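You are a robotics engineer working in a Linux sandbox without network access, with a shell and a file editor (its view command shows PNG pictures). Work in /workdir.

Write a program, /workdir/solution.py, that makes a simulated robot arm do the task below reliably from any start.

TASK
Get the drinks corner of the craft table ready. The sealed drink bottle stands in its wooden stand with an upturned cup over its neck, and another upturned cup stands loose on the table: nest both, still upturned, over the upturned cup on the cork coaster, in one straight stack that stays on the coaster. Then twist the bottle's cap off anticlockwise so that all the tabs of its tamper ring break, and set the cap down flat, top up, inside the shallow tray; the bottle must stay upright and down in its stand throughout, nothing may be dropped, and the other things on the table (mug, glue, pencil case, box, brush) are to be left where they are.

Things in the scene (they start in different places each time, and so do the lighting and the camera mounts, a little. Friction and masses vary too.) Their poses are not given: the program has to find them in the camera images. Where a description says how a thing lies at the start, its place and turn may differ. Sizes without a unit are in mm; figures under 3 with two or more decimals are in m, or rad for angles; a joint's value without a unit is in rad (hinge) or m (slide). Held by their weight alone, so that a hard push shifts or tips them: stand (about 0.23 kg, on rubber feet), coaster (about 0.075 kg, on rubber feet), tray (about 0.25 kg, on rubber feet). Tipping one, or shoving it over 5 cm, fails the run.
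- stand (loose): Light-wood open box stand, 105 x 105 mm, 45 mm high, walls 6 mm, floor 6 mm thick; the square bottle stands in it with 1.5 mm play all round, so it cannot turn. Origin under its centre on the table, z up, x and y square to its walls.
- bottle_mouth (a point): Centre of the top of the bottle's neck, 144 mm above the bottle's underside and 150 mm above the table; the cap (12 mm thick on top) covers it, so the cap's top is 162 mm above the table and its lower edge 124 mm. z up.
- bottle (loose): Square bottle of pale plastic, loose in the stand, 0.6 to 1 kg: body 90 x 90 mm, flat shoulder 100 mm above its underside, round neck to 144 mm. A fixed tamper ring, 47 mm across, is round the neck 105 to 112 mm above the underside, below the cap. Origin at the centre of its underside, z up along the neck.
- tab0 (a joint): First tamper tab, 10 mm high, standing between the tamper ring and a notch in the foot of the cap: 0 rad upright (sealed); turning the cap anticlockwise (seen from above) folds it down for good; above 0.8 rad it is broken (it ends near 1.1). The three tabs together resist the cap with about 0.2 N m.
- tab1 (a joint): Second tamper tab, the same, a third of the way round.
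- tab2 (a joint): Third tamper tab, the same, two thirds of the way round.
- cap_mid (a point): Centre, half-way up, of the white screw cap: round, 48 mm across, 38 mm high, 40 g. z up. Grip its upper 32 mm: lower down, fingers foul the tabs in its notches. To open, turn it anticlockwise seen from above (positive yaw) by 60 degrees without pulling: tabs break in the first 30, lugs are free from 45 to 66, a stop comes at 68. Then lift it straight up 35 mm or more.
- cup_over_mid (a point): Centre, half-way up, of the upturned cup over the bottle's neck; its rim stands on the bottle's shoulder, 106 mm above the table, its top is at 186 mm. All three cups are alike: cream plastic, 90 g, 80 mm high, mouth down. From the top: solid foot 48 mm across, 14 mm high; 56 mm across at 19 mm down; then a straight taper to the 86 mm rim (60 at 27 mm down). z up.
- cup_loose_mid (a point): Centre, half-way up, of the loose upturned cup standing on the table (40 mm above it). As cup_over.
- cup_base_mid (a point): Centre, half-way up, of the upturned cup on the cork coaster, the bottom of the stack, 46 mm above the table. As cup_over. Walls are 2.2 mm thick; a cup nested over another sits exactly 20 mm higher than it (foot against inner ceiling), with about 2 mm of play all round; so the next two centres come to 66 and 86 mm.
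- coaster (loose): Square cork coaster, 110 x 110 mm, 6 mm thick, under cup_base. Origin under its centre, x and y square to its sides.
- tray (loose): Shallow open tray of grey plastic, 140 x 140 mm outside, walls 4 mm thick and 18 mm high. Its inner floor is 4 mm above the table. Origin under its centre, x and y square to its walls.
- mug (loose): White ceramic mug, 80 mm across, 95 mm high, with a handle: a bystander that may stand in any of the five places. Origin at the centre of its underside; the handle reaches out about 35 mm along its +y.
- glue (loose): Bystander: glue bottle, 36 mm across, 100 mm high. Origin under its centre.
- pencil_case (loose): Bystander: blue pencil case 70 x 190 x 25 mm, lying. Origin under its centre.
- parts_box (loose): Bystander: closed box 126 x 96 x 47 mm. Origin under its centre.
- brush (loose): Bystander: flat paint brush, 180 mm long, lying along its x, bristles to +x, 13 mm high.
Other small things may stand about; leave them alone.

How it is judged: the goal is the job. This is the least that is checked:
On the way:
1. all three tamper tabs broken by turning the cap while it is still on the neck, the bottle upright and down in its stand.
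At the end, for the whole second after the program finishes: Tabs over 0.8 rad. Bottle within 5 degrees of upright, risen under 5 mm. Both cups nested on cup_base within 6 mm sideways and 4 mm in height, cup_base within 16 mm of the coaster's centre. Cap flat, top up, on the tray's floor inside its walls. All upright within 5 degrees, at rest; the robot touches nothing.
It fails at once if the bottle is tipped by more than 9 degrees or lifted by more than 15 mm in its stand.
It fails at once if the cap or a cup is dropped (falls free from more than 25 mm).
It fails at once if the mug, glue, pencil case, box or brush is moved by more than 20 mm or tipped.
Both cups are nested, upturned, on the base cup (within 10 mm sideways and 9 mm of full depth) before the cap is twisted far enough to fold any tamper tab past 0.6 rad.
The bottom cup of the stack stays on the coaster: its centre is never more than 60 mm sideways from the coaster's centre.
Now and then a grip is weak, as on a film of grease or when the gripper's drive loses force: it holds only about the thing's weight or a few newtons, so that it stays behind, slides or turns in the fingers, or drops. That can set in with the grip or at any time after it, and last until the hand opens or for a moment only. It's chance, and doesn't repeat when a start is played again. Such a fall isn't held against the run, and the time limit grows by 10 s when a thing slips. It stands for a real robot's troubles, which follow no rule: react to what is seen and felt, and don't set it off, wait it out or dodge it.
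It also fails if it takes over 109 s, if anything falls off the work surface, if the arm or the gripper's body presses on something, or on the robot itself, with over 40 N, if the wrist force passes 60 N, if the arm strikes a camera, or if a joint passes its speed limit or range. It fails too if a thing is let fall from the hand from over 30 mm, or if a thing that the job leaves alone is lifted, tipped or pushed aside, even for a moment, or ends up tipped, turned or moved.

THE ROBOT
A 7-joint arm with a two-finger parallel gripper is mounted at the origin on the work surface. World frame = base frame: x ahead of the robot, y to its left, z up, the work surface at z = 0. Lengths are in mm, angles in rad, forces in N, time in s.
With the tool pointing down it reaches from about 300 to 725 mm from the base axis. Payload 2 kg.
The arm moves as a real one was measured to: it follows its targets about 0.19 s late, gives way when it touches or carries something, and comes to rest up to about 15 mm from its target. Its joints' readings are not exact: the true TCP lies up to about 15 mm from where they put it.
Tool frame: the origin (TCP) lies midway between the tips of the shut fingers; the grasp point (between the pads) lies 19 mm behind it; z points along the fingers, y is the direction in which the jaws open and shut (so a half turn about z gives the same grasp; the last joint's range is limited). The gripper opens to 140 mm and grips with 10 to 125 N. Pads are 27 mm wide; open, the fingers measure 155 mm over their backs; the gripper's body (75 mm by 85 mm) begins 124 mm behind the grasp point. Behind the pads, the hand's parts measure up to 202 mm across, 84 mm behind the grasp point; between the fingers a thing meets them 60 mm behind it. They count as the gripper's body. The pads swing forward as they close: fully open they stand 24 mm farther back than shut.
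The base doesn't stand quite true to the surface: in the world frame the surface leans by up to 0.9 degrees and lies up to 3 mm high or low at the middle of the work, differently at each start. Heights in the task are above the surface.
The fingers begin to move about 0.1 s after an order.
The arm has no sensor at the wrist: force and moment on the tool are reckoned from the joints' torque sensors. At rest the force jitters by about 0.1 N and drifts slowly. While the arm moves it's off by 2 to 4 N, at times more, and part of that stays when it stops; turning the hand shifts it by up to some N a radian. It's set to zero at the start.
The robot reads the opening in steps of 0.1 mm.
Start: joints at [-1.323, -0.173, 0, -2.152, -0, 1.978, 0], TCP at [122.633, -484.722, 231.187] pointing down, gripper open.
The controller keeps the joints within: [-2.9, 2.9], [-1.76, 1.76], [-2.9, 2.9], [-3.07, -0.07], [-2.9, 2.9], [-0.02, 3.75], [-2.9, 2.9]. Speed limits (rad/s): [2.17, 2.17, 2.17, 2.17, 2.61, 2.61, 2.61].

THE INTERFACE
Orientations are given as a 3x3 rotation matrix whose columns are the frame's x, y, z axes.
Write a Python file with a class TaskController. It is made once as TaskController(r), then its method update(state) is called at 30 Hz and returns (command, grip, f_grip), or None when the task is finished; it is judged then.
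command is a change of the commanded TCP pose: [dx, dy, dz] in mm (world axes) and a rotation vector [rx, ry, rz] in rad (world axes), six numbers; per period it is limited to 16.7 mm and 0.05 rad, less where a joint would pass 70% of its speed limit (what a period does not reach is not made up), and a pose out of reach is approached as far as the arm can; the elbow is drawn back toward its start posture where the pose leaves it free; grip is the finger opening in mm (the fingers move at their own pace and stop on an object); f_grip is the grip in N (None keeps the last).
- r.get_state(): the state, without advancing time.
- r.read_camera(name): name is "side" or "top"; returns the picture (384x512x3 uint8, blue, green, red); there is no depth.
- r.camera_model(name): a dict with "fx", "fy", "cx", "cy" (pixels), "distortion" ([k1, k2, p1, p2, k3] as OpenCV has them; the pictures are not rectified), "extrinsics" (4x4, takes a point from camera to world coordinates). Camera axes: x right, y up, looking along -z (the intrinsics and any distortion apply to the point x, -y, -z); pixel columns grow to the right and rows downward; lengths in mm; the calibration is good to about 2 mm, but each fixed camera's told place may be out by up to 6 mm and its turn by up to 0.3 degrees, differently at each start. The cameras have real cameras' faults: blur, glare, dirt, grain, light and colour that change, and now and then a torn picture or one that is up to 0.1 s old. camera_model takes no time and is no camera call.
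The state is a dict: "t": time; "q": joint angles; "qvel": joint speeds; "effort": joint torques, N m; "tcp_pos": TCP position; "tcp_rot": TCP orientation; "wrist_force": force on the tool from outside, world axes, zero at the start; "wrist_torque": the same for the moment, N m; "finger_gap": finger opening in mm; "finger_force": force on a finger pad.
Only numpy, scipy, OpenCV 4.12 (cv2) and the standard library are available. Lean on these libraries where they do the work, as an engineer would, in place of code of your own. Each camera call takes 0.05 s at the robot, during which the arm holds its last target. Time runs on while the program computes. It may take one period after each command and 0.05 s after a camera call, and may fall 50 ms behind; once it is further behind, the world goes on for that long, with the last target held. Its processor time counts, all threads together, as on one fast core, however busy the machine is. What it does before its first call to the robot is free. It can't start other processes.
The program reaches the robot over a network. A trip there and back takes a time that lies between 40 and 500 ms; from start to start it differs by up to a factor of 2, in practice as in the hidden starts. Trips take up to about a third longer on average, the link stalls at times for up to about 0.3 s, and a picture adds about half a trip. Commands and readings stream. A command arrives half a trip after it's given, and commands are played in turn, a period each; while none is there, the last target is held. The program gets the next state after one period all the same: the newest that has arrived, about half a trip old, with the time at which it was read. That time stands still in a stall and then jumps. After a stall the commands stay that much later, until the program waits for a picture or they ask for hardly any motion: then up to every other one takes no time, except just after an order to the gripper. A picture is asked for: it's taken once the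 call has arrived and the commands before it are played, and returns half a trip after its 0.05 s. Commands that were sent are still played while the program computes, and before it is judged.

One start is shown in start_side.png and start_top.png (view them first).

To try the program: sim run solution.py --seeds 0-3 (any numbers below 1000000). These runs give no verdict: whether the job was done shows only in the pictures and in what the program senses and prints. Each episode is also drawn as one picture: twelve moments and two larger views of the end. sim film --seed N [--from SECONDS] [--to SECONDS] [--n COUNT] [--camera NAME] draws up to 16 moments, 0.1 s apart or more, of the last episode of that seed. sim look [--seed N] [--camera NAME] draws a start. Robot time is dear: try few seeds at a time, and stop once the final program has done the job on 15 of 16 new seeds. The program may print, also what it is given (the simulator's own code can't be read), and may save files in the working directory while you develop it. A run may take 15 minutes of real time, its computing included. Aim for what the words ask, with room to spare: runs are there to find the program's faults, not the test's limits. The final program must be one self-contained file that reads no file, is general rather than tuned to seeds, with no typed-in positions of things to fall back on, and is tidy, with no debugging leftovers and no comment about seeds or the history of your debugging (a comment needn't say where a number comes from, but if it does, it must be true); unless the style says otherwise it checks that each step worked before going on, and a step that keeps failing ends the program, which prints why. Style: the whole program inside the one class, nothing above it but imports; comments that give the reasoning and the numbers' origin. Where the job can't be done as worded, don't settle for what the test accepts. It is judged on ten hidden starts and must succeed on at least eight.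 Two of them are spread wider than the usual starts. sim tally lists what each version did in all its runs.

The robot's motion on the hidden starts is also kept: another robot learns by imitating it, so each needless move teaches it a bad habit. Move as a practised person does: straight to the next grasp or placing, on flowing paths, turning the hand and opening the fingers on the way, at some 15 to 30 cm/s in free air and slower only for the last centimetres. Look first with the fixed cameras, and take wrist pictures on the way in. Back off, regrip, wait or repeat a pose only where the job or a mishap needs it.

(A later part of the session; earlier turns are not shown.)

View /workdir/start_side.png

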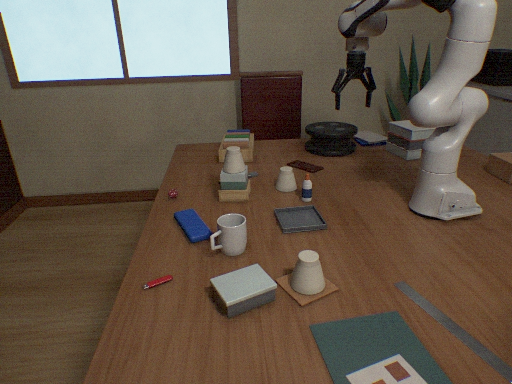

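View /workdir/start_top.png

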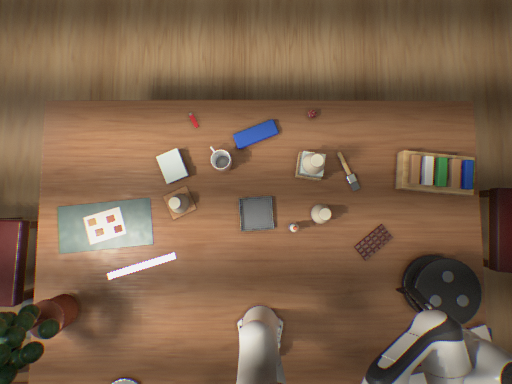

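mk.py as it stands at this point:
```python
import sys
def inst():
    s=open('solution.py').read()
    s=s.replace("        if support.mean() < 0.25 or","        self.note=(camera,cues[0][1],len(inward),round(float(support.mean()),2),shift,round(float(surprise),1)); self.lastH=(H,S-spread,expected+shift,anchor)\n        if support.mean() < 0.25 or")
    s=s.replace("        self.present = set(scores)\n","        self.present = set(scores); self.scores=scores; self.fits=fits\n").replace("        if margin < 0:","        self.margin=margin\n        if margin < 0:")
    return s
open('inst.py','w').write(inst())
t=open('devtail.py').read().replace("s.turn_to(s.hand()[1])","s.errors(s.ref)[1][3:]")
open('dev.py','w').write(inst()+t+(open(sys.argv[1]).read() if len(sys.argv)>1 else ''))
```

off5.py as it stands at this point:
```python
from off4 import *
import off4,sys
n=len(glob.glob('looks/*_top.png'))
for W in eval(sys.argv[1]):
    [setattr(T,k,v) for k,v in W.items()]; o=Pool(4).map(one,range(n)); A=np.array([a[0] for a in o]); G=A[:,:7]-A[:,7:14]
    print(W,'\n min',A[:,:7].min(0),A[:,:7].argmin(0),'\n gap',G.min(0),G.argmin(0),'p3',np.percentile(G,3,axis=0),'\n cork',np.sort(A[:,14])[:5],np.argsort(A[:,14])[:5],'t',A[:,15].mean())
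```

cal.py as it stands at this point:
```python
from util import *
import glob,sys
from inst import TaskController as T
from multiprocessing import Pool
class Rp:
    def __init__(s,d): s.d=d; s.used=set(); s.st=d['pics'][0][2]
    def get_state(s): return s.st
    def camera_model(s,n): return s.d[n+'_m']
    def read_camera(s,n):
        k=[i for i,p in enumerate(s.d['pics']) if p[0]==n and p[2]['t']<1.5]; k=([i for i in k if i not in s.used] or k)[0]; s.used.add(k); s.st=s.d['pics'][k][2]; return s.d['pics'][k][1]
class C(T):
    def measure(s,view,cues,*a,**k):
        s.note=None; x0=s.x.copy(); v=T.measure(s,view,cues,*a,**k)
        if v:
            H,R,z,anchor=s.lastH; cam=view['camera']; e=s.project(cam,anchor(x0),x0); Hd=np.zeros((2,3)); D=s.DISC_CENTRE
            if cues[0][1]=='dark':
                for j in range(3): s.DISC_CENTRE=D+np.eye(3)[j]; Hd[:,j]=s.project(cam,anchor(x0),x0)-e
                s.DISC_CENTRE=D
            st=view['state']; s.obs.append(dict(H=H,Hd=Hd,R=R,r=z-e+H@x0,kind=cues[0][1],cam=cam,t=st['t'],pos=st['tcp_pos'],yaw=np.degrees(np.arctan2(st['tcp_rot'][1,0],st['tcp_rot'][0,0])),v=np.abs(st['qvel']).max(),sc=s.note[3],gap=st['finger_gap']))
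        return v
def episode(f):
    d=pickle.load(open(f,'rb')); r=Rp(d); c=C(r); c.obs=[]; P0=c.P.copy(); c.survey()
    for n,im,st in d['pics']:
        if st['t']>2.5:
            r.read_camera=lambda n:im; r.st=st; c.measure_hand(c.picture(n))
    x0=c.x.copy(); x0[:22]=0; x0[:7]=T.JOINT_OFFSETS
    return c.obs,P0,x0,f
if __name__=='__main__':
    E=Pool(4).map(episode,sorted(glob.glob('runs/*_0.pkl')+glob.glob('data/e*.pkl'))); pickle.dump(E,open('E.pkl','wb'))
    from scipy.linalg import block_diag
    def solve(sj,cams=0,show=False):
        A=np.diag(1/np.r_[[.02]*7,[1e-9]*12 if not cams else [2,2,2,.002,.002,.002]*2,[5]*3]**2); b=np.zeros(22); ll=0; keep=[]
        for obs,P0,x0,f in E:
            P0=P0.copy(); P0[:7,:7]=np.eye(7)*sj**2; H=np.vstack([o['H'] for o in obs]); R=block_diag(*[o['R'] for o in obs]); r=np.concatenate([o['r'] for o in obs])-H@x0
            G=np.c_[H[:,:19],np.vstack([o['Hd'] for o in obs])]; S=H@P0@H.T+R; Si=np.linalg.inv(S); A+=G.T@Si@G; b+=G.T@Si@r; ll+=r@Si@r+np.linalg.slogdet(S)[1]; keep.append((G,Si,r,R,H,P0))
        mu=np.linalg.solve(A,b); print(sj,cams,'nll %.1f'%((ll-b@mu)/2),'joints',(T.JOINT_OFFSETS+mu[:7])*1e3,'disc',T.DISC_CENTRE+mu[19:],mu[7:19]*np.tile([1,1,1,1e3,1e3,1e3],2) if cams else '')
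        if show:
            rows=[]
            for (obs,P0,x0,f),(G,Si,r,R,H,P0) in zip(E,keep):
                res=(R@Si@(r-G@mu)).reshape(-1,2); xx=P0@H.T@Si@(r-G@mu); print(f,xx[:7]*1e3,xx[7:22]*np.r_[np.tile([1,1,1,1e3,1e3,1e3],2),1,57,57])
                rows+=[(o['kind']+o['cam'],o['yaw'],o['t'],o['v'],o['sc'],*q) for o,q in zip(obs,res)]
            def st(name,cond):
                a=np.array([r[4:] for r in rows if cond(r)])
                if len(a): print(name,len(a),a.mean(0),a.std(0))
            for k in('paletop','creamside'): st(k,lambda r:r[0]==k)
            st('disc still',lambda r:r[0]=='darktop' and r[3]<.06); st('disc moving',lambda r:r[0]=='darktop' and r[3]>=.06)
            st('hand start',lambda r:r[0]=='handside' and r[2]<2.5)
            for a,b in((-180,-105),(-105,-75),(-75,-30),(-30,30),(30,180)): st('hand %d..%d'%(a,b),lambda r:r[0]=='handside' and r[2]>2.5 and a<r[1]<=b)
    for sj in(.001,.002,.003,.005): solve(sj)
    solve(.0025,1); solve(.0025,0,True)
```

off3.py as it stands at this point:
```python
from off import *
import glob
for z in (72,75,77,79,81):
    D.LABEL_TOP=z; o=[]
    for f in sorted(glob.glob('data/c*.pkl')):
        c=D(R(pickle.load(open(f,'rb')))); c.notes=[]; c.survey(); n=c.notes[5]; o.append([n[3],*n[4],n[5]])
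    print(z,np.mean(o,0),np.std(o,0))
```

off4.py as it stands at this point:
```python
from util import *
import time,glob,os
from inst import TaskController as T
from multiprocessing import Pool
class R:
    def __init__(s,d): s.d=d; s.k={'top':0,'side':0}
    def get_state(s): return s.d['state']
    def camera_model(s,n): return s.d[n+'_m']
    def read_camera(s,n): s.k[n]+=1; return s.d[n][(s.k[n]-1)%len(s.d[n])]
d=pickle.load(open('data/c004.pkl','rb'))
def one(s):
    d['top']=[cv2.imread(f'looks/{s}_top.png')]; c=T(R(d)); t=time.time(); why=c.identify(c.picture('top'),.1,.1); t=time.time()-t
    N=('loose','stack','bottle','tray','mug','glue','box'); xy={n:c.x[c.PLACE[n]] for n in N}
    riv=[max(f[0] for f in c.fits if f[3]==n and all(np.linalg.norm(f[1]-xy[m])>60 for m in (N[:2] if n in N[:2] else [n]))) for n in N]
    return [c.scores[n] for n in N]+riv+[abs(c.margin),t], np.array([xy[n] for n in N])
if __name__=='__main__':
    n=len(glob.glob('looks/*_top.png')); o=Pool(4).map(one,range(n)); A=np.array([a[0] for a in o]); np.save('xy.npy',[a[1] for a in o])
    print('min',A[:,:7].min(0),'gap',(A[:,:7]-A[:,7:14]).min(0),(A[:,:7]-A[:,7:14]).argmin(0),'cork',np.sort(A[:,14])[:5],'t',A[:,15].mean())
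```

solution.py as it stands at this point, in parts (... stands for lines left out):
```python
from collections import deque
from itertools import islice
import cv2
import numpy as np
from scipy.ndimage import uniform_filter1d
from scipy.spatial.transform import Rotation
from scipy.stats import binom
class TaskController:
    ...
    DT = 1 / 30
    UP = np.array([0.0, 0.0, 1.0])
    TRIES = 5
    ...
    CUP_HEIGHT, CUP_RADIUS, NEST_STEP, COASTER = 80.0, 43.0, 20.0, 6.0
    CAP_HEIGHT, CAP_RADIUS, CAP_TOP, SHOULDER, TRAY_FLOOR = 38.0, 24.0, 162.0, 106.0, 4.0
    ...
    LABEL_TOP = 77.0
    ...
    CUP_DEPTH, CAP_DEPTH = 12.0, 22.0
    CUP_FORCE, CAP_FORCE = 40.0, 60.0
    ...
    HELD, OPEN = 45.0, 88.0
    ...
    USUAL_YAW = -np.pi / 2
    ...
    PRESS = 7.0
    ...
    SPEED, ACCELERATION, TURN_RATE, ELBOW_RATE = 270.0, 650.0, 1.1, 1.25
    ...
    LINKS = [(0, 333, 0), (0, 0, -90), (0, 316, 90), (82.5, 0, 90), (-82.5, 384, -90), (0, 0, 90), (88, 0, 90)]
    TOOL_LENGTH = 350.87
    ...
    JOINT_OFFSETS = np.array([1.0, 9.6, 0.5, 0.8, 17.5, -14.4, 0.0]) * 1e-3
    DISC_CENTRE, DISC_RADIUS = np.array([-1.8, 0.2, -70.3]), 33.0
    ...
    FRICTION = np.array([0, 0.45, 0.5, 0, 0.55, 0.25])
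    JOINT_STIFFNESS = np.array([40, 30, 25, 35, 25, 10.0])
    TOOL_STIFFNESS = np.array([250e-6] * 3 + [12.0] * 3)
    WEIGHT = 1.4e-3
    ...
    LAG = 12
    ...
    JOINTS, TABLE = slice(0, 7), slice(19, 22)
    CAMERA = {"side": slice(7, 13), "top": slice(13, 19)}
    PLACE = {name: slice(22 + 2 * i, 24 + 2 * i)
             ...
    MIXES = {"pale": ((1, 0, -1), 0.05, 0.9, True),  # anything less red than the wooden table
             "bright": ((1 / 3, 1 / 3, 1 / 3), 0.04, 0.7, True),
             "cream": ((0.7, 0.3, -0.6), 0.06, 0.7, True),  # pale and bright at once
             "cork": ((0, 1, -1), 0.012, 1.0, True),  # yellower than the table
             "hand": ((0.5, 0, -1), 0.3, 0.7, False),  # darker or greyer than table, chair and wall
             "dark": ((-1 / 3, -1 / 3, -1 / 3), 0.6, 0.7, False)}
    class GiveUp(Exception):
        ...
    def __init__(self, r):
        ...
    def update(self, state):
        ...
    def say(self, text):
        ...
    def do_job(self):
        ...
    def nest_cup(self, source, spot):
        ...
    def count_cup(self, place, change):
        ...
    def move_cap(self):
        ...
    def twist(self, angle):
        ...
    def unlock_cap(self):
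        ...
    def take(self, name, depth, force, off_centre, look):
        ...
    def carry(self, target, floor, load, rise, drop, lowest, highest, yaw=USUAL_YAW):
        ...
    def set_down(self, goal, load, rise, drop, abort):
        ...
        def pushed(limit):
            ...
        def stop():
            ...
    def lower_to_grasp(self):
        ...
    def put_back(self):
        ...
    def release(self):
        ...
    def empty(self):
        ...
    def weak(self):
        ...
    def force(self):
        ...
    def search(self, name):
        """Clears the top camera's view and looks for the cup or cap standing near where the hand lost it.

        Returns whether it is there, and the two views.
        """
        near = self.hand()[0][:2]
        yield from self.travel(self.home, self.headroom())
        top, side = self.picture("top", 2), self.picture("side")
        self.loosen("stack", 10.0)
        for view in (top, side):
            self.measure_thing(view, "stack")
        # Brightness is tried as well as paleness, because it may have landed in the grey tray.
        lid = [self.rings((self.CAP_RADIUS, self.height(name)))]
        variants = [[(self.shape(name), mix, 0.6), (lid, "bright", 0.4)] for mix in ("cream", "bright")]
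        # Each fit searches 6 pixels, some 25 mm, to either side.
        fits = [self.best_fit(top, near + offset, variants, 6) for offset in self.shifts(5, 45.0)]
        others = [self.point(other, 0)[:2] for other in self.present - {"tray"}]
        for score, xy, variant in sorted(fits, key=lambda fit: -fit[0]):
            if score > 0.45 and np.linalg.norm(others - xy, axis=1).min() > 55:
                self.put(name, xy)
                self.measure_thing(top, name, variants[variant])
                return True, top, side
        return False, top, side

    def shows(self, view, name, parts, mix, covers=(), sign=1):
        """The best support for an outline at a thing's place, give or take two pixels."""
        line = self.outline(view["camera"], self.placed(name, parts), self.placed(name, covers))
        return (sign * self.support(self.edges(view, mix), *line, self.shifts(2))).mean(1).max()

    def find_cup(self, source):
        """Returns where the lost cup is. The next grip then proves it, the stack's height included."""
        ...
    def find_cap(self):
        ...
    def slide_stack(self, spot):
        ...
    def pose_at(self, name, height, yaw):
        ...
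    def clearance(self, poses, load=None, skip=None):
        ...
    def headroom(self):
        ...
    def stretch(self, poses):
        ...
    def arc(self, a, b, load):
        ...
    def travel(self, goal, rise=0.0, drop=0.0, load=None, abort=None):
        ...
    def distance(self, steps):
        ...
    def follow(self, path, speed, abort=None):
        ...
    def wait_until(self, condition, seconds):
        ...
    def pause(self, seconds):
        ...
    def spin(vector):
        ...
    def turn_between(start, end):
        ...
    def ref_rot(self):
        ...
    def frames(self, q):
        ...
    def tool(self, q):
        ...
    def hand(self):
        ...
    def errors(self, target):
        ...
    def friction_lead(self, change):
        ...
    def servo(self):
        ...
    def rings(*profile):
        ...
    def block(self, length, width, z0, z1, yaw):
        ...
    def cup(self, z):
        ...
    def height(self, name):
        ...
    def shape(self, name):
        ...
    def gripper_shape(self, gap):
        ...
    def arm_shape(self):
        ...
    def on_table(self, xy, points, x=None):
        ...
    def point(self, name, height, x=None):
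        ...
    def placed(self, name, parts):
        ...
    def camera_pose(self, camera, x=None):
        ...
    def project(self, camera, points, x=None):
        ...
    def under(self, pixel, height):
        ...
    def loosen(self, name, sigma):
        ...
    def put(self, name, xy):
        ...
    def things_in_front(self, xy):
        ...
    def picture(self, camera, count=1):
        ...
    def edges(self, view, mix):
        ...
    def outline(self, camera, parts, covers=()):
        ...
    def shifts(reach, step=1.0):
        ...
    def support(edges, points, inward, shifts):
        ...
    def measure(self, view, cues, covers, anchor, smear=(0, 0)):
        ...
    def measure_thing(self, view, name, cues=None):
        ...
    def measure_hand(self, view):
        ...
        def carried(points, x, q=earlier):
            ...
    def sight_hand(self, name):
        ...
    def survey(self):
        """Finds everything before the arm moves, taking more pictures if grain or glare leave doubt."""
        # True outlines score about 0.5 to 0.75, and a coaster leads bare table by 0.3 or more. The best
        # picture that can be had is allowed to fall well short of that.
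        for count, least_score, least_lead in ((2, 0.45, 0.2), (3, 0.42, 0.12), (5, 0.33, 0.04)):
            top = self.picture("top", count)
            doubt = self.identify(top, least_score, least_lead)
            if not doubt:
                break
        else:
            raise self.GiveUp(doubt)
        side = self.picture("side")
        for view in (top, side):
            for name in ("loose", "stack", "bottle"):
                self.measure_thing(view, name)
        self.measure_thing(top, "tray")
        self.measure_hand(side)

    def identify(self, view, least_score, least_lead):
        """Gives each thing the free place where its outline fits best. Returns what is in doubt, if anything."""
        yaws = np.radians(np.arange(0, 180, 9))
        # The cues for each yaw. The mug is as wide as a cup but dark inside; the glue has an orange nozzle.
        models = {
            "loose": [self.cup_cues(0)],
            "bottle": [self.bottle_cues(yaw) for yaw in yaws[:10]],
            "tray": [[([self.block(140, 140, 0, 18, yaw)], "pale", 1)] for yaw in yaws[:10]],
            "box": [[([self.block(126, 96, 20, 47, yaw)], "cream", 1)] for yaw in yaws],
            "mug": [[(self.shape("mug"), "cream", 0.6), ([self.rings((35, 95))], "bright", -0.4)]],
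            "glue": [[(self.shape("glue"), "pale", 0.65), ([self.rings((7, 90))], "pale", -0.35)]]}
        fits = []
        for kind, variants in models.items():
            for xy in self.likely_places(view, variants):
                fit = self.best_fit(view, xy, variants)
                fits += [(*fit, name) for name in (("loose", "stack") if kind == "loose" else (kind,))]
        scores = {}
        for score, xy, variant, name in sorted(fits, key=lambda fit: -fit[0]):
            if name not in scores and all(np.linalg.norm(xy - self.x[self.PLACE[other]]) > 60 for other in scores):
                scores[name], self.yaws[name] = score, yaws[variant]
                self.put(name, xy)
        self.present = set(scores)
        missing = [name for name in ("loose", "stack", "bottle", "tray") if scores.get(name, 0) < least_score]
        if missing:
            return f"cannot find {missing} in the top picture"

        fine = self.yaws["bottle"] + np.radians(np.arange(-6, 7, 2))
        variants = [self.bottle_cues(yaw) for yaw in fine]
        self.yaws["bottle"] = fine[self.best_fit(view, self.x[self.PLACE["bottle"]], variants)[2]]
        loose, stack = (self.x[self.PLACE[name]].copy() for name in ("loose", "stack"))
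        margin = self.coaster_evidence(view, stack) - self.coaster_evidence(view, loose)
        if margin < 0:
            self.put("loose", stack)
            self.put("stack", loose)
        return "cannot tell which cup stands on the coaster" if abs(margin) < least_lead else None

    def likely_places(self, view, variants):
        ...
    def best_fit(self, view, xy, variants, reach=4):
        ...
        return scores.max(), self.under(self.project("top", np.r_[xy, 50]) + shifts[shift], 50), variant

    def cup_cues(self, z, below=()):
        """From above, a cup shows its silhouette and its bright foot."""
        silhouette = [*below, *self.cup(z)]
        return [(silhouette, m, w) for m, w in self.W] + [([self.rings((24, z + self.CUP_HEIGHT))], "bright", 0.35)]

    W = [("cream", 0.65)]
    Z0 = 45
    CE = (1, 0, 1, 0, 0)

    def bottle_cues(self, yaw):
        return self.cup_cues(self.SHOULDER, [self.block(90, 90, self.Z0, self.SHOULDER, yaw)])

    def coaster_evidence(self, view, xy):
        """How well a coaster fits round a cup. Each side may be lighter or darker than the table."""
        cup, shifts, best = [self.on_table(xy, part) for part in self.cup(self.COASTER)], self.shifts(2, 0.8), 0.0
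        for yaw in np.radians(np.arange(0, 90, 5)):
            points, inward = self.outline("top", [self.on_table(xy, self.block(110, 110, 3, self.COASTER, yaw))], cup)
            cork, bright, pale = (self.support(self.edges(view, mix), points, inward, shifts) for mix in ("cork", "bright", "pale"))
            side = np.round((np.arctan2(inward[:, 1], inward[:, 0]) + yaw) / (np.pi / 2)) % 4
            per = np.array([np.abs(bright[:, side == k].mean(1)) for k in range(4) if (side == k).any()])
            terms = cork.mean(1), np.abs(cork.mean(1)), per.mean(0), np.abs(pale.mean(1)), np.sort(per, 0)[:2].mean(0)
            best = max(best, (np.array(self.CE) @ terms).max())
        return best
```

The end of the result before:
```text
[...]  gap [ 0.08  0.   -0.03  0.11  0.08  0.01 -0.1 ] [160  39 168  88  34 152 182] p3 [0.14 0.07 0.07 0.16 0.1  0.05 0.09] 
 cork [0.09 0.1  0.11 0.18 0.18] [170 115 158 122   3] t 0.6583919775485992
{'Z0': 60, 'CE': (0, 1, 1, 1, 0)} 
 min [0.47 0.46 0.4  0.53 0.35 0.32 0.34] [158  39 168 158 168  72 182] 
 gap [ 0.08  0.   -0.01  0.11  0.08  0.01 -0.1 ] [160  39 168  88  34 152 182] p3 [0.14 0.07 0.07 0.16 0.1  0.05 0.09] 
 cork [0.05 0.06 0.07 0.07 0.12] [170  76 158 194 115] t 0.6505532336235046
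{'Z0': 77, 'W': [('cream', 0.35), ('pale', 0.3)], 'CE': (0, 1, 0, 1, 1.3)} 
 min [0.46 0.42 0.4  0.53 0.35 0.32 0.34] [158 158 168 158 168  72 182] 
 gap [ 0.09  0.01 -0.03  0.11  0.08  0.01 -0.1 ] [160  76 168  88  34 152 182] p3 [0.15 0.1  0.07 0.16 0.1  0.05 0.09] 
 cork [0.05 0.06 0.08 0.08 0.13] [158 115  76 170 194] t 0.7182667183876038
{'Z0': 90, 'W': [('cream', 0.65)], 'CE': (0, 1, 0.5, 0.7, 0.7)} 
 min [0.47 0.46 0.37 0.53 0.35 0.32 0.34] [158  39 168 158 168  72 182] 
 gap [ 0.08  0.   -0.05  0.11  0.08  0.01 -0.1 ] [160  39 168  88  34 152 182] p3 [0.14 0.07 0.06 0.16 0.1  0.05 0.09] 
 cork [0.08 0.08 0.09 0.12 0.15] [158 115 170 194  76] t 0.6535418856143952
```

```bash
cd /workdir; python3 - <<'E'
s=open('solution.py').read()
def R(a,b):
    global s
    assert s.count(a)==1,a
    s=s.replace(a,b)
R("self.Z0","45")
R('''
    W = [("cream", 0.65)]
    Z0 = 45
    CE = (1, 0, 1, 0, 0)
''','')
R('''        silhouette = [*below, *self.cup(z)]
        return [(silhouette, m, w) for m, w in self.W] + [([self.rings((24, z + self.CUP_HEIGHT))], "bright", 0.35)]''','''        return [([*below, *self.cup(z)], "cream", 0.65), ([self.rings((24, z + self.CUP_HEIGHT))], "bright", 0.35)]''')
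R('[[(self.shape("glue"), "pale", 0.65), ([self.rings((7, 90))], "pale", -0.35)]]','[[(self.shape("glue"), "cream", 0.6), ([self.rings((7, 90))], "pale", -0.4)]]')
a=s.index("    def coaster_evidence(")
s=s[:a]+'''    def coaster_evidence(self, view, name):
        """How much better a coaster fits round a cup than bare table does, which scores about 0.3.

        Each of its sides may be lighter or darker than the table. What is hidden gives no evidence.
        """
        camera, shifts, best = view["camera"], self.shifts(3, 0.7), -0.3
        covers = self.placed(name, self.cup(self.COASTER))
        if camera == "side":
            covers += self.things_in_front(self.x[self.PLACE[name]])
        for yaw in np.radians(np.arange(0, 90, 6)):
            points, inward = self.outline(camera, self.placed(name, [self.block(110, 110, 6, 6, yaw)]), covers)
            if len(points) < 40:
                return 0.0
            cork, bright = (self.support(self.edges(view, mix), points, inward, shifts) for mix in ("cork", "bright"))
            side = np.unique(np.round(inward, 2), axis=0, return_inverse=True)[1]
            contrast = sum(np.abs(bright[:, side == k].sum(1)) for k in range(side.max() + 1)) / len(points)
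            best = max(best, (cork.mean(1) + contrast).max() - 0.3)
        return best
'''
R('''        margin = self.coaster_evidence(view, stack) - self.coaster_evidence(view, loose)
''','''        self.mm=[[self.coaster_evidence(v, n) for n in ("loose", "stack")] for v in (view, side) if v]
        margin = sum(b - a for a, b in self.mm)
''')
R("def identify(self, view, least_score","def identify(self, view, side, least_score")
R('''            top = self.picture("top", count)
            doubt = self.identify(top, least_score''','''            top, side = self.picture("top", count), self.picture("side", count - 1)
            doubt = self.identify(top, side, least_score''')
R('''        side = self.picture("side")
        for view in (top, side):
            for name in ("loose"''','''        for view in (top, side):
            for name in ("loose"''')
R('''                fit = self.best_fit(view, xy, variants)
                fits += [(*fit, name) for name''','''                score, xy, variant = self.best_fit(view, xy, variants)
                if kind == "bottle" and side:  # the tallest thing, so the side camera can always vouch for it
                    self.put(kind, xy)
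                    self.yaws[kind] = yaws[variant]
                    score = 0.7 * score + 0.3 * self.shows(side, kind, self.shape(kind), "cream", reach=4)
                fits += [(score, xy, variant, name) for name''')
R('''covers=(), sign=1):
        """The best support for an outline at a thing's place, give or take two pixels."""''','''covers=(), sign=1, reach=2):
        """The best support for an outline within reach pixels of a thing's place."""''')
R("*line, self.shifts(2))).mean","*line, self.shifts(reach))).mean")
open('solution.py','w').write(s)
E
python3 mk.py; sed -i "s/c.picture('top'),.1,.1/c.picture('top'),None,.1,.1/" off4.py; OMP_NUM_THREADS=1 python3 off5.py "[{}]"
cat > off6.py <<'E'
from cal import *
import time
import off4
def one(f):
    d=pickle.load(open(f,'rb')); c=T(Rp(d) if 'pics' in d else off4.R(d)); t=time.time(); c.survey(); t=time.time()-t; xy=c.x[26:28]
    m=np.array(c.mm); m=m[:,::-1] if c.margin<0 else m
    err=np.abs(c.x[26:30]-d['x'][26:30]).max() if 'x' in d else 0
    return [c.scores['bottle'],max(f[0] for f in c.fits if f[3]=='bottle' and np.linalg.norm(f[1]-xy)>60),*m.ravel(),t,err]
if __name__=='__main__':
    A=np.array(Pool(4).map(one,sorted(glob.glob('runs/*_0.pkl')+glob.glob('data/c*.pkl')))); print(A.min(0),A.max(0),'\ngap',(A[:,0]-A[:,1]).min(),'\ntop',np.sort(A[:,3]-A[:,2])[:8],'\nside',np.sort(A[:,5]-A[:,4])[:14],'\nsum',np.sort(A[:,3]-A[:,2]+A[:,5]-A[:,4])[:8])
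E
OMP_NUM_THREADS=1 python3 off6.py
```

```text
{} 
 min [0.47 0.46 0.41 0.53 0.35 0.32 0.34] [158  39 168 158 168 152 182] 
 gap [ 0.08  0.   -0.    0.11  0.08  0.02 -0.1 ] [160  39 168  88  34 120 182] p3 [0.14 0.07 0.09 0.16 0.1  0.17 0.09] 
 cork [0.05 0.13 0.13 0.15 0.16] [170 158 115 151 122] t 0.6692285466194153
multiprocessing.pool.RemoteTraceback: 
"""
Traceback (most recent call last):
  File "/workdir/off6.py", line 5, in one
    d=pickle.load(open(f,'rb')); c=T(Rp(d) if 'pics' in d else off4.R(d)); t=time.time(); c.survey(); t=time.time()-t; xy=c.x[26:28]
                                                                                          ~~~~~~~~^^
  File "/workdir/inst.py", line 908, in survey
    top, side = self.picture("top", count), self.picture("side", count - 1)
                                            ~~~~~~~~~~~~^^^^^^^^^^^^^^^^^^^
  File "/workdir/inst.py", line 767, in picture
    frames = [self.r.read_camera(camera) for _ in range(count)]
              ~~~~~~~~~~~~~~~~~~^^^^^^^^
  File "/workdir/cal.py", line 10, in read_camera
    k=[i for i,p in enumerate(s.d['pics']) if p[0]==n and p[2]['t']<1.5]; k=([i for i in k if i not in s.used] or k)[0]; s.used.add(k); s.st=s.d['pics'][k][2]; return s.d['pics'][k][1]
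                                                                            ~~~~~~~~~~~~~~~~~~~~~~~~~~~~~~~~~~~~~~~~^^^
IndexError: list index out of range
"""

The above exception was the direct cause of the following exception:

Traceback (most recent call last):
  File "/workdir/off6.py", line 10, in <module>
    A=np.array(Pool(4).map(one,sorted(glob.glob('runs/*_0.pkl')+glob.glob('data/c*.pkl')))); print(A.min(0),A.max(0),'\ngap',(A[:,0]-A[:,1]).min(),'\ntop',np.sort(A[:,3]-A[:,2])[:8],'\nside',np.sort(A[:,5]-A[:,4])[:14],'\nsum',np.sort(A[:,3]-A[:,2]+A[:,5]-A[:,4])[:8])
               ~~~~~~~~~~~^^^^^^^^^^^^^^^^^^^^^^^^^^^^^^^^^^^^^^^^^^^^^^^^^^^^^^^^^^^^^^^^
IndexError: list index out of range
```

```bash
cd /workdir; wc -l solution.py; sed -i "s/p\[2\]\['t'\]<1.5/p[2]['t']<2.5/" cal.py; OMP_NUM_THREADS=1 python3 off6.py; OMP_NUM_THREADS=1 python3 plan.py
```

```text
1019 solution.py
[ 0.53  0.31 -0.05  0.32 -0.17  0.    0.69  0.  ] [0.66 0.38 0.22 1.04 0.65 1.15 1.36 6.57] 
gap 0.18372704257549083 
top [0.25 0.29 0.3  0.36 0.38 0.39 0.39 0.43] 
side [-0.33 -0.23 -0.22 -0.22 -0.19 -0.19 -0.19 -0.19 -0.15 -0.03  0.    0.    0.    0.  ] 
sum [0.18 0.29 0.3  0.31 0.32 0.33 0.34 0.34]
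r range [400.69 407.8  427.08 399.57 402.11 272.69 627.99] [733.04 819.23 807.15 740.08 760.09 645.28 877.31]
path clear min [ 7.57  3.67 13.58  7.76 13.19 15.09] [190  64 182 127 132 127] med [19.01 17.85 19.42 16.57 17.5  24.82] max [42.64 30.92 24.86 22.25 24.84 29.6 ]
end clear min [15.02 15.32 68.   18.6  40.   15.46] [ 51   0 182 182  55  77] med [ 50.    75.31 106.3   77.    93.    73.51] max [215.85 180.31 210.82 180.31 210.82 227.  ]
yaw min [-170.    -90.    -90.    -90.    -90.    -60.99] [ 93   1   0   0   0 198] med [-90.   -90.   -90.   -90.   -90.   -30.99] max [-40.   -50.   -90.   -90.   -90.    -0.99]
T min [2.07 2.73 1.9  2.87 1.83 2.87] [ 11 114 182  33 182  20] med [3.42 3.33 2.27 3.33 2.3  3.13] max [4.6  4.97 3.97 5.03 4.   4.57]
zmax min [225.36 185.4  219.82 267.   192.09 209.94] [ 11 130 182 182  68  79] med [225.68 198.16 225.28 273.5  201.53 219.08] max [268.73 337.73 241.77 276.44 208.95 246.51]
stretch min [472.89 407.27 437.51 456.35 427.79 417.06] [134  86 132 173 173 154] med [492.34 580.39 572.27 592.95 570.14 567.96] max [653.77 753.29 750.48 761.44 746.68 746.95]
detour min [1.03 1.19 1.09 1.2  1.1  1.14] [104  10 163 163 163 115] med [1.04 1.53 1.28 1.59 1.28 1.44] max [1.14 2.64 1.69 2.22 1.73 1.77]
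```

```bash
cd /workdir; python3 - <<'E'
s=open('solution.py').read()
def R(a,b):
    global s
    assert s.count(a)==1,a
    s=s.replace(a,b)
a=s.index("    def coaster_evidence(")
s=s[:a]+'''    def coaster_evidence(self, view, name):
        """How well a coaster fits round a cup. Each of its sides may be lighter or darker than the table."""
        cup, shifts, best = self.placed(name, self.cup(self.COASTER)), self.shifts(2, 0.8), 0.0
        for yaw in np.radians(np.arange(0, 90, 5)):
            points, inward = self.outline("top", self.placed(name, [self.block(110, 110, 3, self.COASTER, yaw)]), cup)
            cork, bright = (self.support(self.edges(view, mix), points, inward, shifts) for mix in ("cork", "bright"))
            side = np.round((np.arctan2(inward[:, 1], inward[:, 0]) + yaw) / (np.pi / 2)) % 4
            contrast = sum(np.abs(bright[:, side == k].sum(1)) for k in range(4)) / len(points)
            best = max(best, (cork.mean(1) + contrast).max())
        return best
'''
R('''        self.mm=[[self.coaster_evidence(v, n) for n in ("loose", "stack")] for v in (view, side) if v]
        margin = sum(b - a for a, b in self.mm)
''','''        margin = self.coaster_evidence(view, "stack") - self.coaster_evidence(view, "loose")
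''')
open('solution.py','w').write(s)
E
python3 mk.py; OMP_NUM_THREADS=1 python3 off4.py; OMP_NUM_THREADS=1 python3 plan.py; grep -o 'def [a-z_]*' solution.py | sort | uniq -d; awk 'length>120' solution.py; sed -n '/the first look/,$p' solution.py
```

```bash
cd /workdir; sed -n '128,400p' solution.py
```

```text
min [0.47 0.46 0.41 0.53 0.35 0.32 0.34] gap [ 0.08  0.   -0.    0.11  0.08  0.02 -0.1 ] [160  39 168  88  34 120 182] cork [0.09 0.1  0.11 0.18 0.19] t 0.66214812874794
r range [398.92 404.78 425.43 399.54 401.68 269.67 684.61] [735.22 739.35 706.89 740.32 758.2  625.89 875.99]
path clear min [ 7.67  4.97 13.54 11.81 13.25 17.95] [190  64 182 119 181  83] med [19.09 17.36 19.53 16.69 17.35 24.84] max [42.6  31.31 26.28 21.99 24.76 29.59]
end clear min [15.23 15.33 68.   19.   40.   15.85] [ 93 117 120   3 194 129] med [ 50.    72.82 107.58  74.97  93.    73.94] max [213.7  183.87 220.13 183.87 220.13 222.06]
yaw min [-180.    -90.    -90.    -90.    -90.    -60.99] [ 93   1   0   0   0 198] med [-90.   -90.   -90.   -90.   -90.   -30.99] max [-60.   -50.   -90.   -90.   -90.    -0.99]
T min [2.03 2.73 1.9  2.87 1.87 2.87] [ 11 114 182  33  33  20] med [3.42 3.32 2.27 3.33 2.3  3.13] max [4.6  5.03 4.6  5.67 4.63 4.53]
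zmax min [225.35 185.4  219.84 267.03 192.09 209.95] [ 11 187 182 182  25  79] med [225.68 196.99 225.29 273.52 201.52 219.1 ] max [268.74 337.74 241.75 276.44 208.97 236.93]
stretch min [472.89 410.33 437.11 455.88 427.33 416.3 ] [134  86 132 173 173 154] med [490.11 579.33 571.91 591.7  564.76 567.48] max [655.93 699.47 664.7  682.17 668.81 655.97]
detour min [1.03 1.18 1.07 1.16 1.08 1.14] [104  10 168 168 168  89] med [1.04 1.54 1.28 1.59 1.28 1.43] max [1.14 2.58 1.68 2.2  1.72 1.74]
            places += islice((xy for xy in spots if xy[0] > 100 and 230 < np.hypot(*xy) < 900), 12 if len(cues) == 1 else 6)
    # ------------------------------------------------------------------------------------- the first look

    def survey(self):
        """Finds everything before the arm moves, taking more pictures if grain or glare leave doubt."""
        # True outlines score about 0.5 to 0.75, and a coaster leads bare table by 0.3 or more. The best
        # picture that can be had is allowed to fall well short of that.
        for count, least_score, least_lead in ((2, 0.45, 0.2), (3, 0.42, 0.12), (5, 0.33, 0.04)):
            top, side = self.picture("top", count), self.picture("side", count - 1)
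            doubt = self.identify(top, side, least_score, least_lead)
            if not doubt:
                break
        else:
            raise self.GiveUp(doubt)
        for view in (top, side):
            for name in ("loose", "stack", "bottle"):
                self.measure_thing(view, name)
        self.measure_thing(top, "tray")
        self.measure_hand(side)

    def identify(self, view, side, least_score, least_lead):
        """Gives each thing the free place where its outline fits best. Returns what is in doubt, if anything."""
        yaws = np.radians(np.arange(0, 180, 9))
        # The cues for each yaw. The mug is as wide as a cup but dark inside; the glue has an orange nozzle.
        models = {
            "loose": [self.cup_cues(0)],
            "bottle": [self.bottle_cues(yaw) for yaw in yaws[:10]],
            "tray": [[([self.block(140, 140, 0, 18, yaw)], "pale", 1)] for yaw in yaws[:10]],
            "box": [[([self.block(126, 96, 20, 47, yaw)], "cream", 1)] for yaw in yaws],
            "mug": [[(self.shape("mug"), "cream", 0.6), ([self.rings((35, 95))], "bright", -0.4)]],
            "glue": [[(self.shape("glue"), "cream", 0.6), ([self.rings((7, 90))], "pale", -0.4)]]}
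        fits = []
        for kind, variants in models.items():
            for xy in self.likely_places(view, variants):
                score, xy, variant = self.best_fit(view, xy, variants)
                if kind == "bottle" and side:  # the tallest thing, so the side camera can always vouch for it
                    self.put(kind, xy)
                    self.yaws[kind] = yaws[variant]
                    score = 0.7 * score + 0.3 * self.shows(side, kind, self.shape(kind), "cream", reach=4)
                fits += [(score, xy, variant, name) for name in (("loose", "stack") if kind == "loose" else (kind,))]
        scores = {}
        for score, xy, variant, name in sorted(fits, key=lambda fit: -fit[0]):
            if name not in scores and all(np.linalg.norm(xy - self.x[self.PLACE[other]]) > 60 for other in scores):
                scores[name], self.yaws[name] = score, yaws[variant]
                self.put(name, xy)
        self.present = set(scores)
        missing = [name for name in ("loose", "stack", "bottle", "tray") if scores.get(name, 0) < least_score]
        if missing:
            return f"cannot find {missing} in the top picture"

        fine = self.yaws["bottle"] + np.radians(np.arange(-6, 7, 2))
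        variants = [self.bottle_cues(yaw) for yaw in fine]
        self.yaws["bottle"] = fine[self.best_fit(view, self.x[self.PLACE["bottle"]], variants)[2]]
        loose, stack = (self.x[self.PLACE[name]].copy() for name in ("loose", "stack"))
        margin = self.coaster_evidence(view, "stack") - self.coaster_evidence(view, "loose")
        if margin < 0:
            self.put("loose", stack)
            self.put("stack", loose)
        return "cannot tell which cup stands on the coaster" if abs(margin) < least_lead else None

    def likely_places(self, view, variants):
        """The spots within the arm's reach where a thing's outlines answer most strongly in the top picture.

        Each cue is swept over the picture as it would look from straight above, which is near enough
        everywhere to pick the spots that deserve a proper fit.
        """
        nadir, places = self.lens["top"]["at"][:2], []
        # The last cue is the same for every yaw, if there are several.
        for cues in [[cues[0] for cues in variants]] + [[cue] for cue in variants[0][1:] if cue[1] == "bright"][-1:]:
            height, response = np.vstack(cues[0][0])[:, 2].mean(), -np.inf
            middle = self.project("top", np.r_[nadir, height])
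            for parts, mix, weight in cues:
                points, inward = self.outline("top", [self.on_table(nadir, part) for part in parts])
                cells = np.round(points - middle).astype(int)
                reach = np.abs(cells).max()
                kernel = np.zeros((2 * reach + 1, 2 * reach + 1, 2), np.float32)
                np.add.at(kernel, (cells[:, 1] + reach, cells[:, 0] + reach), weight * inward / len(points))
                edges = self.edges(view, mix)
                response = np.maximum(response, sum(cv2.filter2D(edges[..., k], -1, kernel[..., k]) for k in (0, 1)))
            rows, columns = np.nonzero((response == cv2.dilate(response, np.ones((13, 13)))) & (response > 0))
            spots = (self.under((columns[k], rows[k]), height) for k in np.argsort(-response[rows, columns]))
            places += islice((xy for xy in spots if xy[0] > 100 and 230 < np.hypot(*xy) < 900), 12 if len(cues) == 1 else 6)
        return places

    def best_fit(self, view, xy, variants, reach=4):
        """Score, place and index of the variant (a list of weighted cues) that fits best within reach pixels."""
        shifts = self.shifts(reach)
        scores = np.zeros((len(variants), len(shifts)))
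        for row, cues in zip(scores, variants):
            for parts, mix, weight in cues:
                line = self.outline("top", [self.on_table(xy, part) for part in parts])
                row += weight * self.support(self.edges(view, mix), *line, shifts).mean(1)
        variant, shift = np.unravel_index(scores.argmax(), scores.shape)
        return scores.max(), self.under(self.project("top", np.r_[xy, 50]) + shifts[shift], 50), variant

    def cup_cues(self, z, below=()):
        """From above, a cup shows its silhouette and its bright foot."""
        return [([*below, *self.cup(z)], "cream", 0.65), ([self.rings((24, z + self.CUP_HEIGHT))], "bright", 0.35)]

    def bottle_cues(self, yaw):
        return self.cup_cues(self.SHOULDER, [self.block(90, 90, 45, self.SHOULDER, yaw)])

    def coaster_evidence(self, view, name):
        """How well a coaster fits round a cup. Each of its sides may be lighter or darker than the table."""
        cup, shifts, best = self.placed(name, self.cup(self.COASTER)), self.shifts(2, 0.8), 0.0
        for yaw in np.radians(np.arange(0, 90, 5)):
            points, inward = self.outline("top", self.placed(name, [self.block(110, 110, 3, self.COASTER, yaw)]), cup)
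            cork, bright = (self.support(self.edges(view, mix), points, inward, shifts) for mix in ("cork", "bright"))
            side = np.round((np.arctan2(inward[:, 1], inward[:, 0]) + yaw) / (np.pi / 2)) % 4
            contrast = sum(np.abs(bright[:, side == k].sum(1)) for k in range(4)) / len(points)
            best = max(best, (cork.mean(1) + contrast).max())
        return best
```

```text
        except StopIteration:
            return None
        except self.GiveUp as why:
            self.say(f"stopped: {why}")
            return None
        return self.servo(), self.opening, self.grip_force

    def say(self, text):
        print(f"{self.state['t']:5.1f} s  {text}")

    # ---------------------------------------------------------------------------------------- the job

    def do_job(self):
        self.survey()
        # The loose cup goes first: it forgives the errors that remain before the hand has been seen.
        spot = self.x[self.PLACE["stack"]].copy()
        yield from self.nest_cup("loose", spot)
        yield from self.nest_cup("bottle", spot)
        yield from self.move_cap()
        yield from self.travel(np.r_[self.ref[:2], max(self.ref[2], 90.0), self.ref[3]])
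        self.say("finished")

    def nest_cup(self, source, spot):
        """Brings the cup at source onto the stack, whose place on the coaster is spot."""
        look = not self.calibrated
        for _ in range(self.TRIES):
            outcome = yield from self.take(source, self.CUP_DEPTH, self.CUP_FORCE, 5.0, look)
            bottom = self.point(source, self.height(source) - self.CUP_HEIGHT)[2]
            self.count_cup(source, -1)
            if outcome == "held" and source == "stack":
                yield from self.slide_stack(spot)
            if outcome == "held":
                # Off the bottle the rim goes straight up past the cap; onto the stack it comes straight
                # down from 12 mm above the foot below.
                outcome = yield from self.carry(
                    "stack", self.COASTER + self.NEST_STEP * self.stacked, (self.CUP_RADIUS, self.grasp[2] - bottom),
                    rise=self.CAP_TOP - self.SHOULDER + 2 if source == "bottle" else 10.0,
                    drop=self.CUP_HEIGHT - self.NEST_STEP + 12, lowest=-8.0, highest=self.CUP_DEPTH + 2)
            if outcome == "placed":
                self.count_cup("stack", +1)
                self.loosen("stack", 1.5)
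                return
            self.say(f"cup {outcome}")
            if outcome == "lost":
                source = yield from self.find_cup(source)
            self.count_cup(source, +1)
            look = outcome != "slipped"  # a thing that only slipped is still where it was
            self.loosen(source, 3.0)
        raise self.GiveUp(f"a cup is still not nested after {self.TRIES} tries")

    def count_cup(self, place, change):
        """Notes that a cup has come to a place (+1) or has left it (-1)."""
        if place == "stack":
            self.stacked += change
        elif place == "bottle":
            self.cup_on_bottle = change > 0
        elif change > 0:
            self.present.add(place)
        else:
            self.present.discard(place)

    def move_cap(self):
        # The bottle's play in the stand uses up to 2 degrees, so 59 ends mid-way in the 45 to 66 window.
        source, to_turn, look = "bottle", np.radians(59), not self.calibrated
        for _ in range(self.TRIES):
            outcome = yield from self.take(source, self.CAP_DEPTH, self.CAP_FORCE, 2.5, look)
            bottom = self.point(source, self.height(source) - self.CAP_HEIGHT)[2]
            self.present.discard("cap")
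            if outcome == "held" and source == "bottle":
                to_turn -= yield from self.twist(to_turn)
                outcome = yield from self.unlock_cap()
            if outcome == "held":
                # With the 10 mm that unlock_cap has risen, the cap goes 45 mm straight up.
                outcome = yield from self.carry(
                    "tray", self.TRAY_FLOOR, (self.CAP_RADIUS, self.grasp[2] - bottom), rise=35.0, drop=35.0,
                    lowest=self.CAP_DEPTH - self.CAP_HEIGHT - 3, highest=self.CAP_DEPTH + 2, yaw=self.ref[3])
            if outcome == "placed":
                return
            self.say(f"cap {outcome}")
            if outcome == "lost":
                source = yield from self.find_cap()
            if source == "tray":
                return
            self.present.add(source)
            look = outcome != "slipped"
            self.loosen(source, 2.0)
        raise self.GiveUp(f"the cap is still not in the tray after {self.TRIES} tries")

    def twist(self, angle):
        """Turns the gripped cap, pressing it down on the way. Returns the most that the cap can have turned."""
        start, share = self.ref, np.linspace(0, 1, 30)
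        if abs(angle) > 0.02:
            press = self.PRESS * np.interp(share, [0, 0.1, 0.6, 1], [0, 1, 1, 0])
            path = start + np.outer(share, [0, 0, 0, angle]) - np.outer(press, [0, 0, 1, 0])
            if not (yield from self.follow(path, self.SPEED, self.weak)):
                # The lagging hand turns on, but a weak grip cannot take the cap along against its tabs.
                turned = self.ref[3] - start[3] - self.errors(self.ref)[1][5]
                if abs(turned) < np.radians(22):
                    return turned
        return self.ref[3] - start[3]

    def unlock_cap(self):
        """Lifts the cap a little to feel whether its lugs are free: "held" if so, else "slipped".

        If the fingers slipped round unnoticed it is short of 45 degrees. Further steps are narrower than
        the 21 degree window, so they cannot pass it; a cap that resists them all is against its stop.
        """
        for further in (18, 18, 18, 18, -14, None):
            start = self.hand()[0][2]
            for _ in range(60):
                # A locked cap rises under 1 mm. The reference slows at 8 mm, and the pull is given up at
                # 4.5 N, since the lightest bottle weighs 5.9 N.
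                if self.weak() or self.unloaded - self.force() > 4.5:
                    break
                if self.hand()[0][2] - start > 3.5:
                    return "held"
                self.ref = self.ref + [0, 0, (25 if self.ref[2] - self.grasp[2] < 8 else 6) * self.DT, 0]
                yield
            if self.weak():
                return (yield from self.put_back())
            yield from self.lower_to_grasp()
            if further is None:
                raise self.GiveUp("the cap does not come free")
            self.say("cap still locked")
            yield from self.twist(np.radians(further))

    # ---------------------------------------------------------------------------- gripping and placing

    def take(self, name, depth, force, off_centre, look):
        """Grips the top of a thing. Returns "held", "slipped", "badly gripped" or "lost" (nothing there).

        The thing may be off_centre across the 27 mm pads: a cup does not mind, but the cap has to turn
        about the tool's axis. With look, the hand stops just above it to be measured.
        """
        top = self.height(name)
        again = np.hypot(*(self.point(name, top) - self.ref[:3])[:2]) < 40
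        yaw = self.pose_at(name, top - depth, self.ref[3] if again else self.USUAL_YAW)[3]
        self.opening, self.grip_force = self.OPEN, force
        if look:
            yield from self.travel(np.r_[self.point(name, top + 16), yaw], self.headroom(), 6.0)
            yield from self.pause(0.2)
            self.sight_hand(name)
            yield from self.follow(np.linspace(self.ref, np.r_[self.point(name, top - depth), yaw], 20), 90.0)
        else:
            yield from self.travel(np.r_[self.point(name, top - depth), yaw], self.headroom(), depth + 12)
        self.opening = self.HELD + 27
        error = lambda: (self.hand()[0] - self.ref[:3]) @ self.ref_rot()
        if not (yield from self.wait_until(lambda: np.linalg.norm(error()) < 10, 3.0)):
            raise self.GiveUp(f"the hand does not get to '{name}'")
        yield from self.wait_until(lambda: np.all(np.abs(error()) < [off_centre, 2.5, 2.5]), 1.0)
        self.unloaded = np.mean(self.forces)
        self.touching = True
        while self.opening > self.HELD - 10:  # half the fingers' own pace, so that they do not knock
            self.opening -= 4.0
            yield
        self.opening = 0.0
        yield
        # The arm waits for the fingers anyway, so this picture costs next to no time.
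        view = self.picture("top")
        self.measure_hand(view)
        if name != "stack":
            self.measure_thing(view, "stack")
        yield from self.wait_until(lambda: self.empty() or not self.weak(), 0.7)
        self.grasp = np.r_[self.ref[:2], self.hand()[0][2], yaw]
        self.off_centre = (self.hand()[0] - self.point(name, top)) @ self.ref_rot()[:, 0]
        self.say(f"grip at '{name}': {self.state['finger_gap']:.1f} mm, {self.state['finger_force']:.0f} N")
        if self.empty():
            outcome = "lost"
        elif abs(self.state["finger_gap"] - self.HELD) > 4:
            outcome = "badly gripped"
        elif self.weak():
            outcome = "slipped"
        else:
            return "held"
        yield from self.release()
        return outcome

    def carry(self, target, floor, load, rise, drop, lowest, highest, yaw=USUAL_YAW):
        """Sets the held thing down at a height on the target. Returns "placed", "slipped" or "lost".

        load is the thing's radius and how far it hangs below the TCP. It counts as seated if it stops
        between lowest and highest of where it should; the range allows for sliding in the fingers.
        """
        away = lambda pos: np.hypot(*(pos - self.grasp[:len(pos)])[:2])
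        # A grip that weakens on the way up is best given up on the spot. Later, the goal is as near.
        turn_back = lambda: self.weak() and away(self.ref) < 4
        for _ in range(3):
            goal = self.pose_at(target, floor + load[1], yaw)
            goal[:2] += self.off_centre * np.array([np.cos(goal[3]), np.sin(goal[3])])
            yield from self.set_down(goal, load, rise, drop, turn_back)
            pos = self.hand()[0]
            if self.empty():
                yield from self.release()
                return "slipped" if away(pos) < 10 and pos[2] - self.grasp[2] < rise + 40 else "lost"
            if turn_back():
                return (yield from self.put_back())
            self.say(f"set down on '{target}', {pos[2] - goal[2]:+.1f} mm from the expected height")
            if lowest < pos[2] - goal[2] < highest:
                yield from self.release()
                return "placed"
            self.touching = False
            yield from self.travel(np.r_[self.ref[:2], max(pos[2] + 20, goal[2] + drop), self.ref[3]])
            yield from self.pause(0.2)
            self.loosen(target, 5.0)
            self.sight_hand(target)
            rise = 0.0
        raise self.GiveUp(f"the thing in the hand does not seat on '{target}'")

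    def set_down(self, goal, load, rise, drop, abort):
        """Carries to goal and on down until the load is felt to stand, is blocked or is gone."""
        free = deque([self.force()], 30)
        heights = deque(maxlen=5)

        def pushed(limit):
            return self.force() - np.median(free) > limit

        def stop():
            off = self.hand()[0] - goal[:3]
            over = np.hypot(*off[:2]) < 30
            self.touching = over and off[2] < 8
            if not over or off[2] > drop - 10:  # the force's zero moves with the pose, so take it late
                free.append(self.force())
            return self.empty() or abort() or (over and pushed(6.0))

        # Aiming 6 mm low gives the 3 N or so that stand out from the force's noise.
        if (yield from self.travel(goal - [0, 0, 6, 0], rise, drop + 6, load, stop)):
            for _ in range(50):
                if self.fresh:
                    heights.append(self.hand()[0][2])
                if stop() or (len(heights) == heights.maxlen and np.ptp(heights) < 0.7 and pushed(2.0)):
                    break
                self.ref = self.ref - [0, 0, 10 * self.DT, 0]
                yield

    def lower_to_grasp(self):
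        yield from self.follow(np.linspace(self.ref, np.r_[self.grasp[:3], self.ref[3]], 20), 80.0, self.empty)
        yield from self.wait_until(lambda: self.empty() or self.hand()[0][2] < self.grasp[2] + 2, 0.6)

    def put_back(self):
        yield from self.lower_to_grasp()
        yield from self.release()
        return "slipped"

    def release(self):
        """Opens the fingers while easing off any downward push, so that the hand does not dip."""
        self.touching = True
        ease = np.clip(self.hand()[0][2] - self.ref[2], 0, 20) / 8
        for opening in np.linspace(self.HELD + 6, self.OPEN, 8):
            self.opening = opening
            self.ref = self.ref + [0, 0, ease, 0]
            yield
        if not (yield from self.wait_until(lambda: self.state["finger_gap"] > self.HELD + 4, 2.0)):
            raise self.GiveUp("the fingers do not open")
        self.touching = False

    def empty(self):
        return self.state["finger_gap"] < self.HELD - 8

    def weak(self):
        return self.state["finger_force"] < 0.7 * self.grip_force

    def force(self):
        """Upward force on the tool, over the last three readings."""
        return np.mean(list(self.forces)[-3:])

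    # ----------------------------------------------------------------------------- finding fallen things

    def search(self, name):
        """Clears the top camera's view and looks for the cup or cap standing near where the hand lost it.

        Returns whether it is there, and the two views.
        """
        near = self.hand()[0][:2]
```

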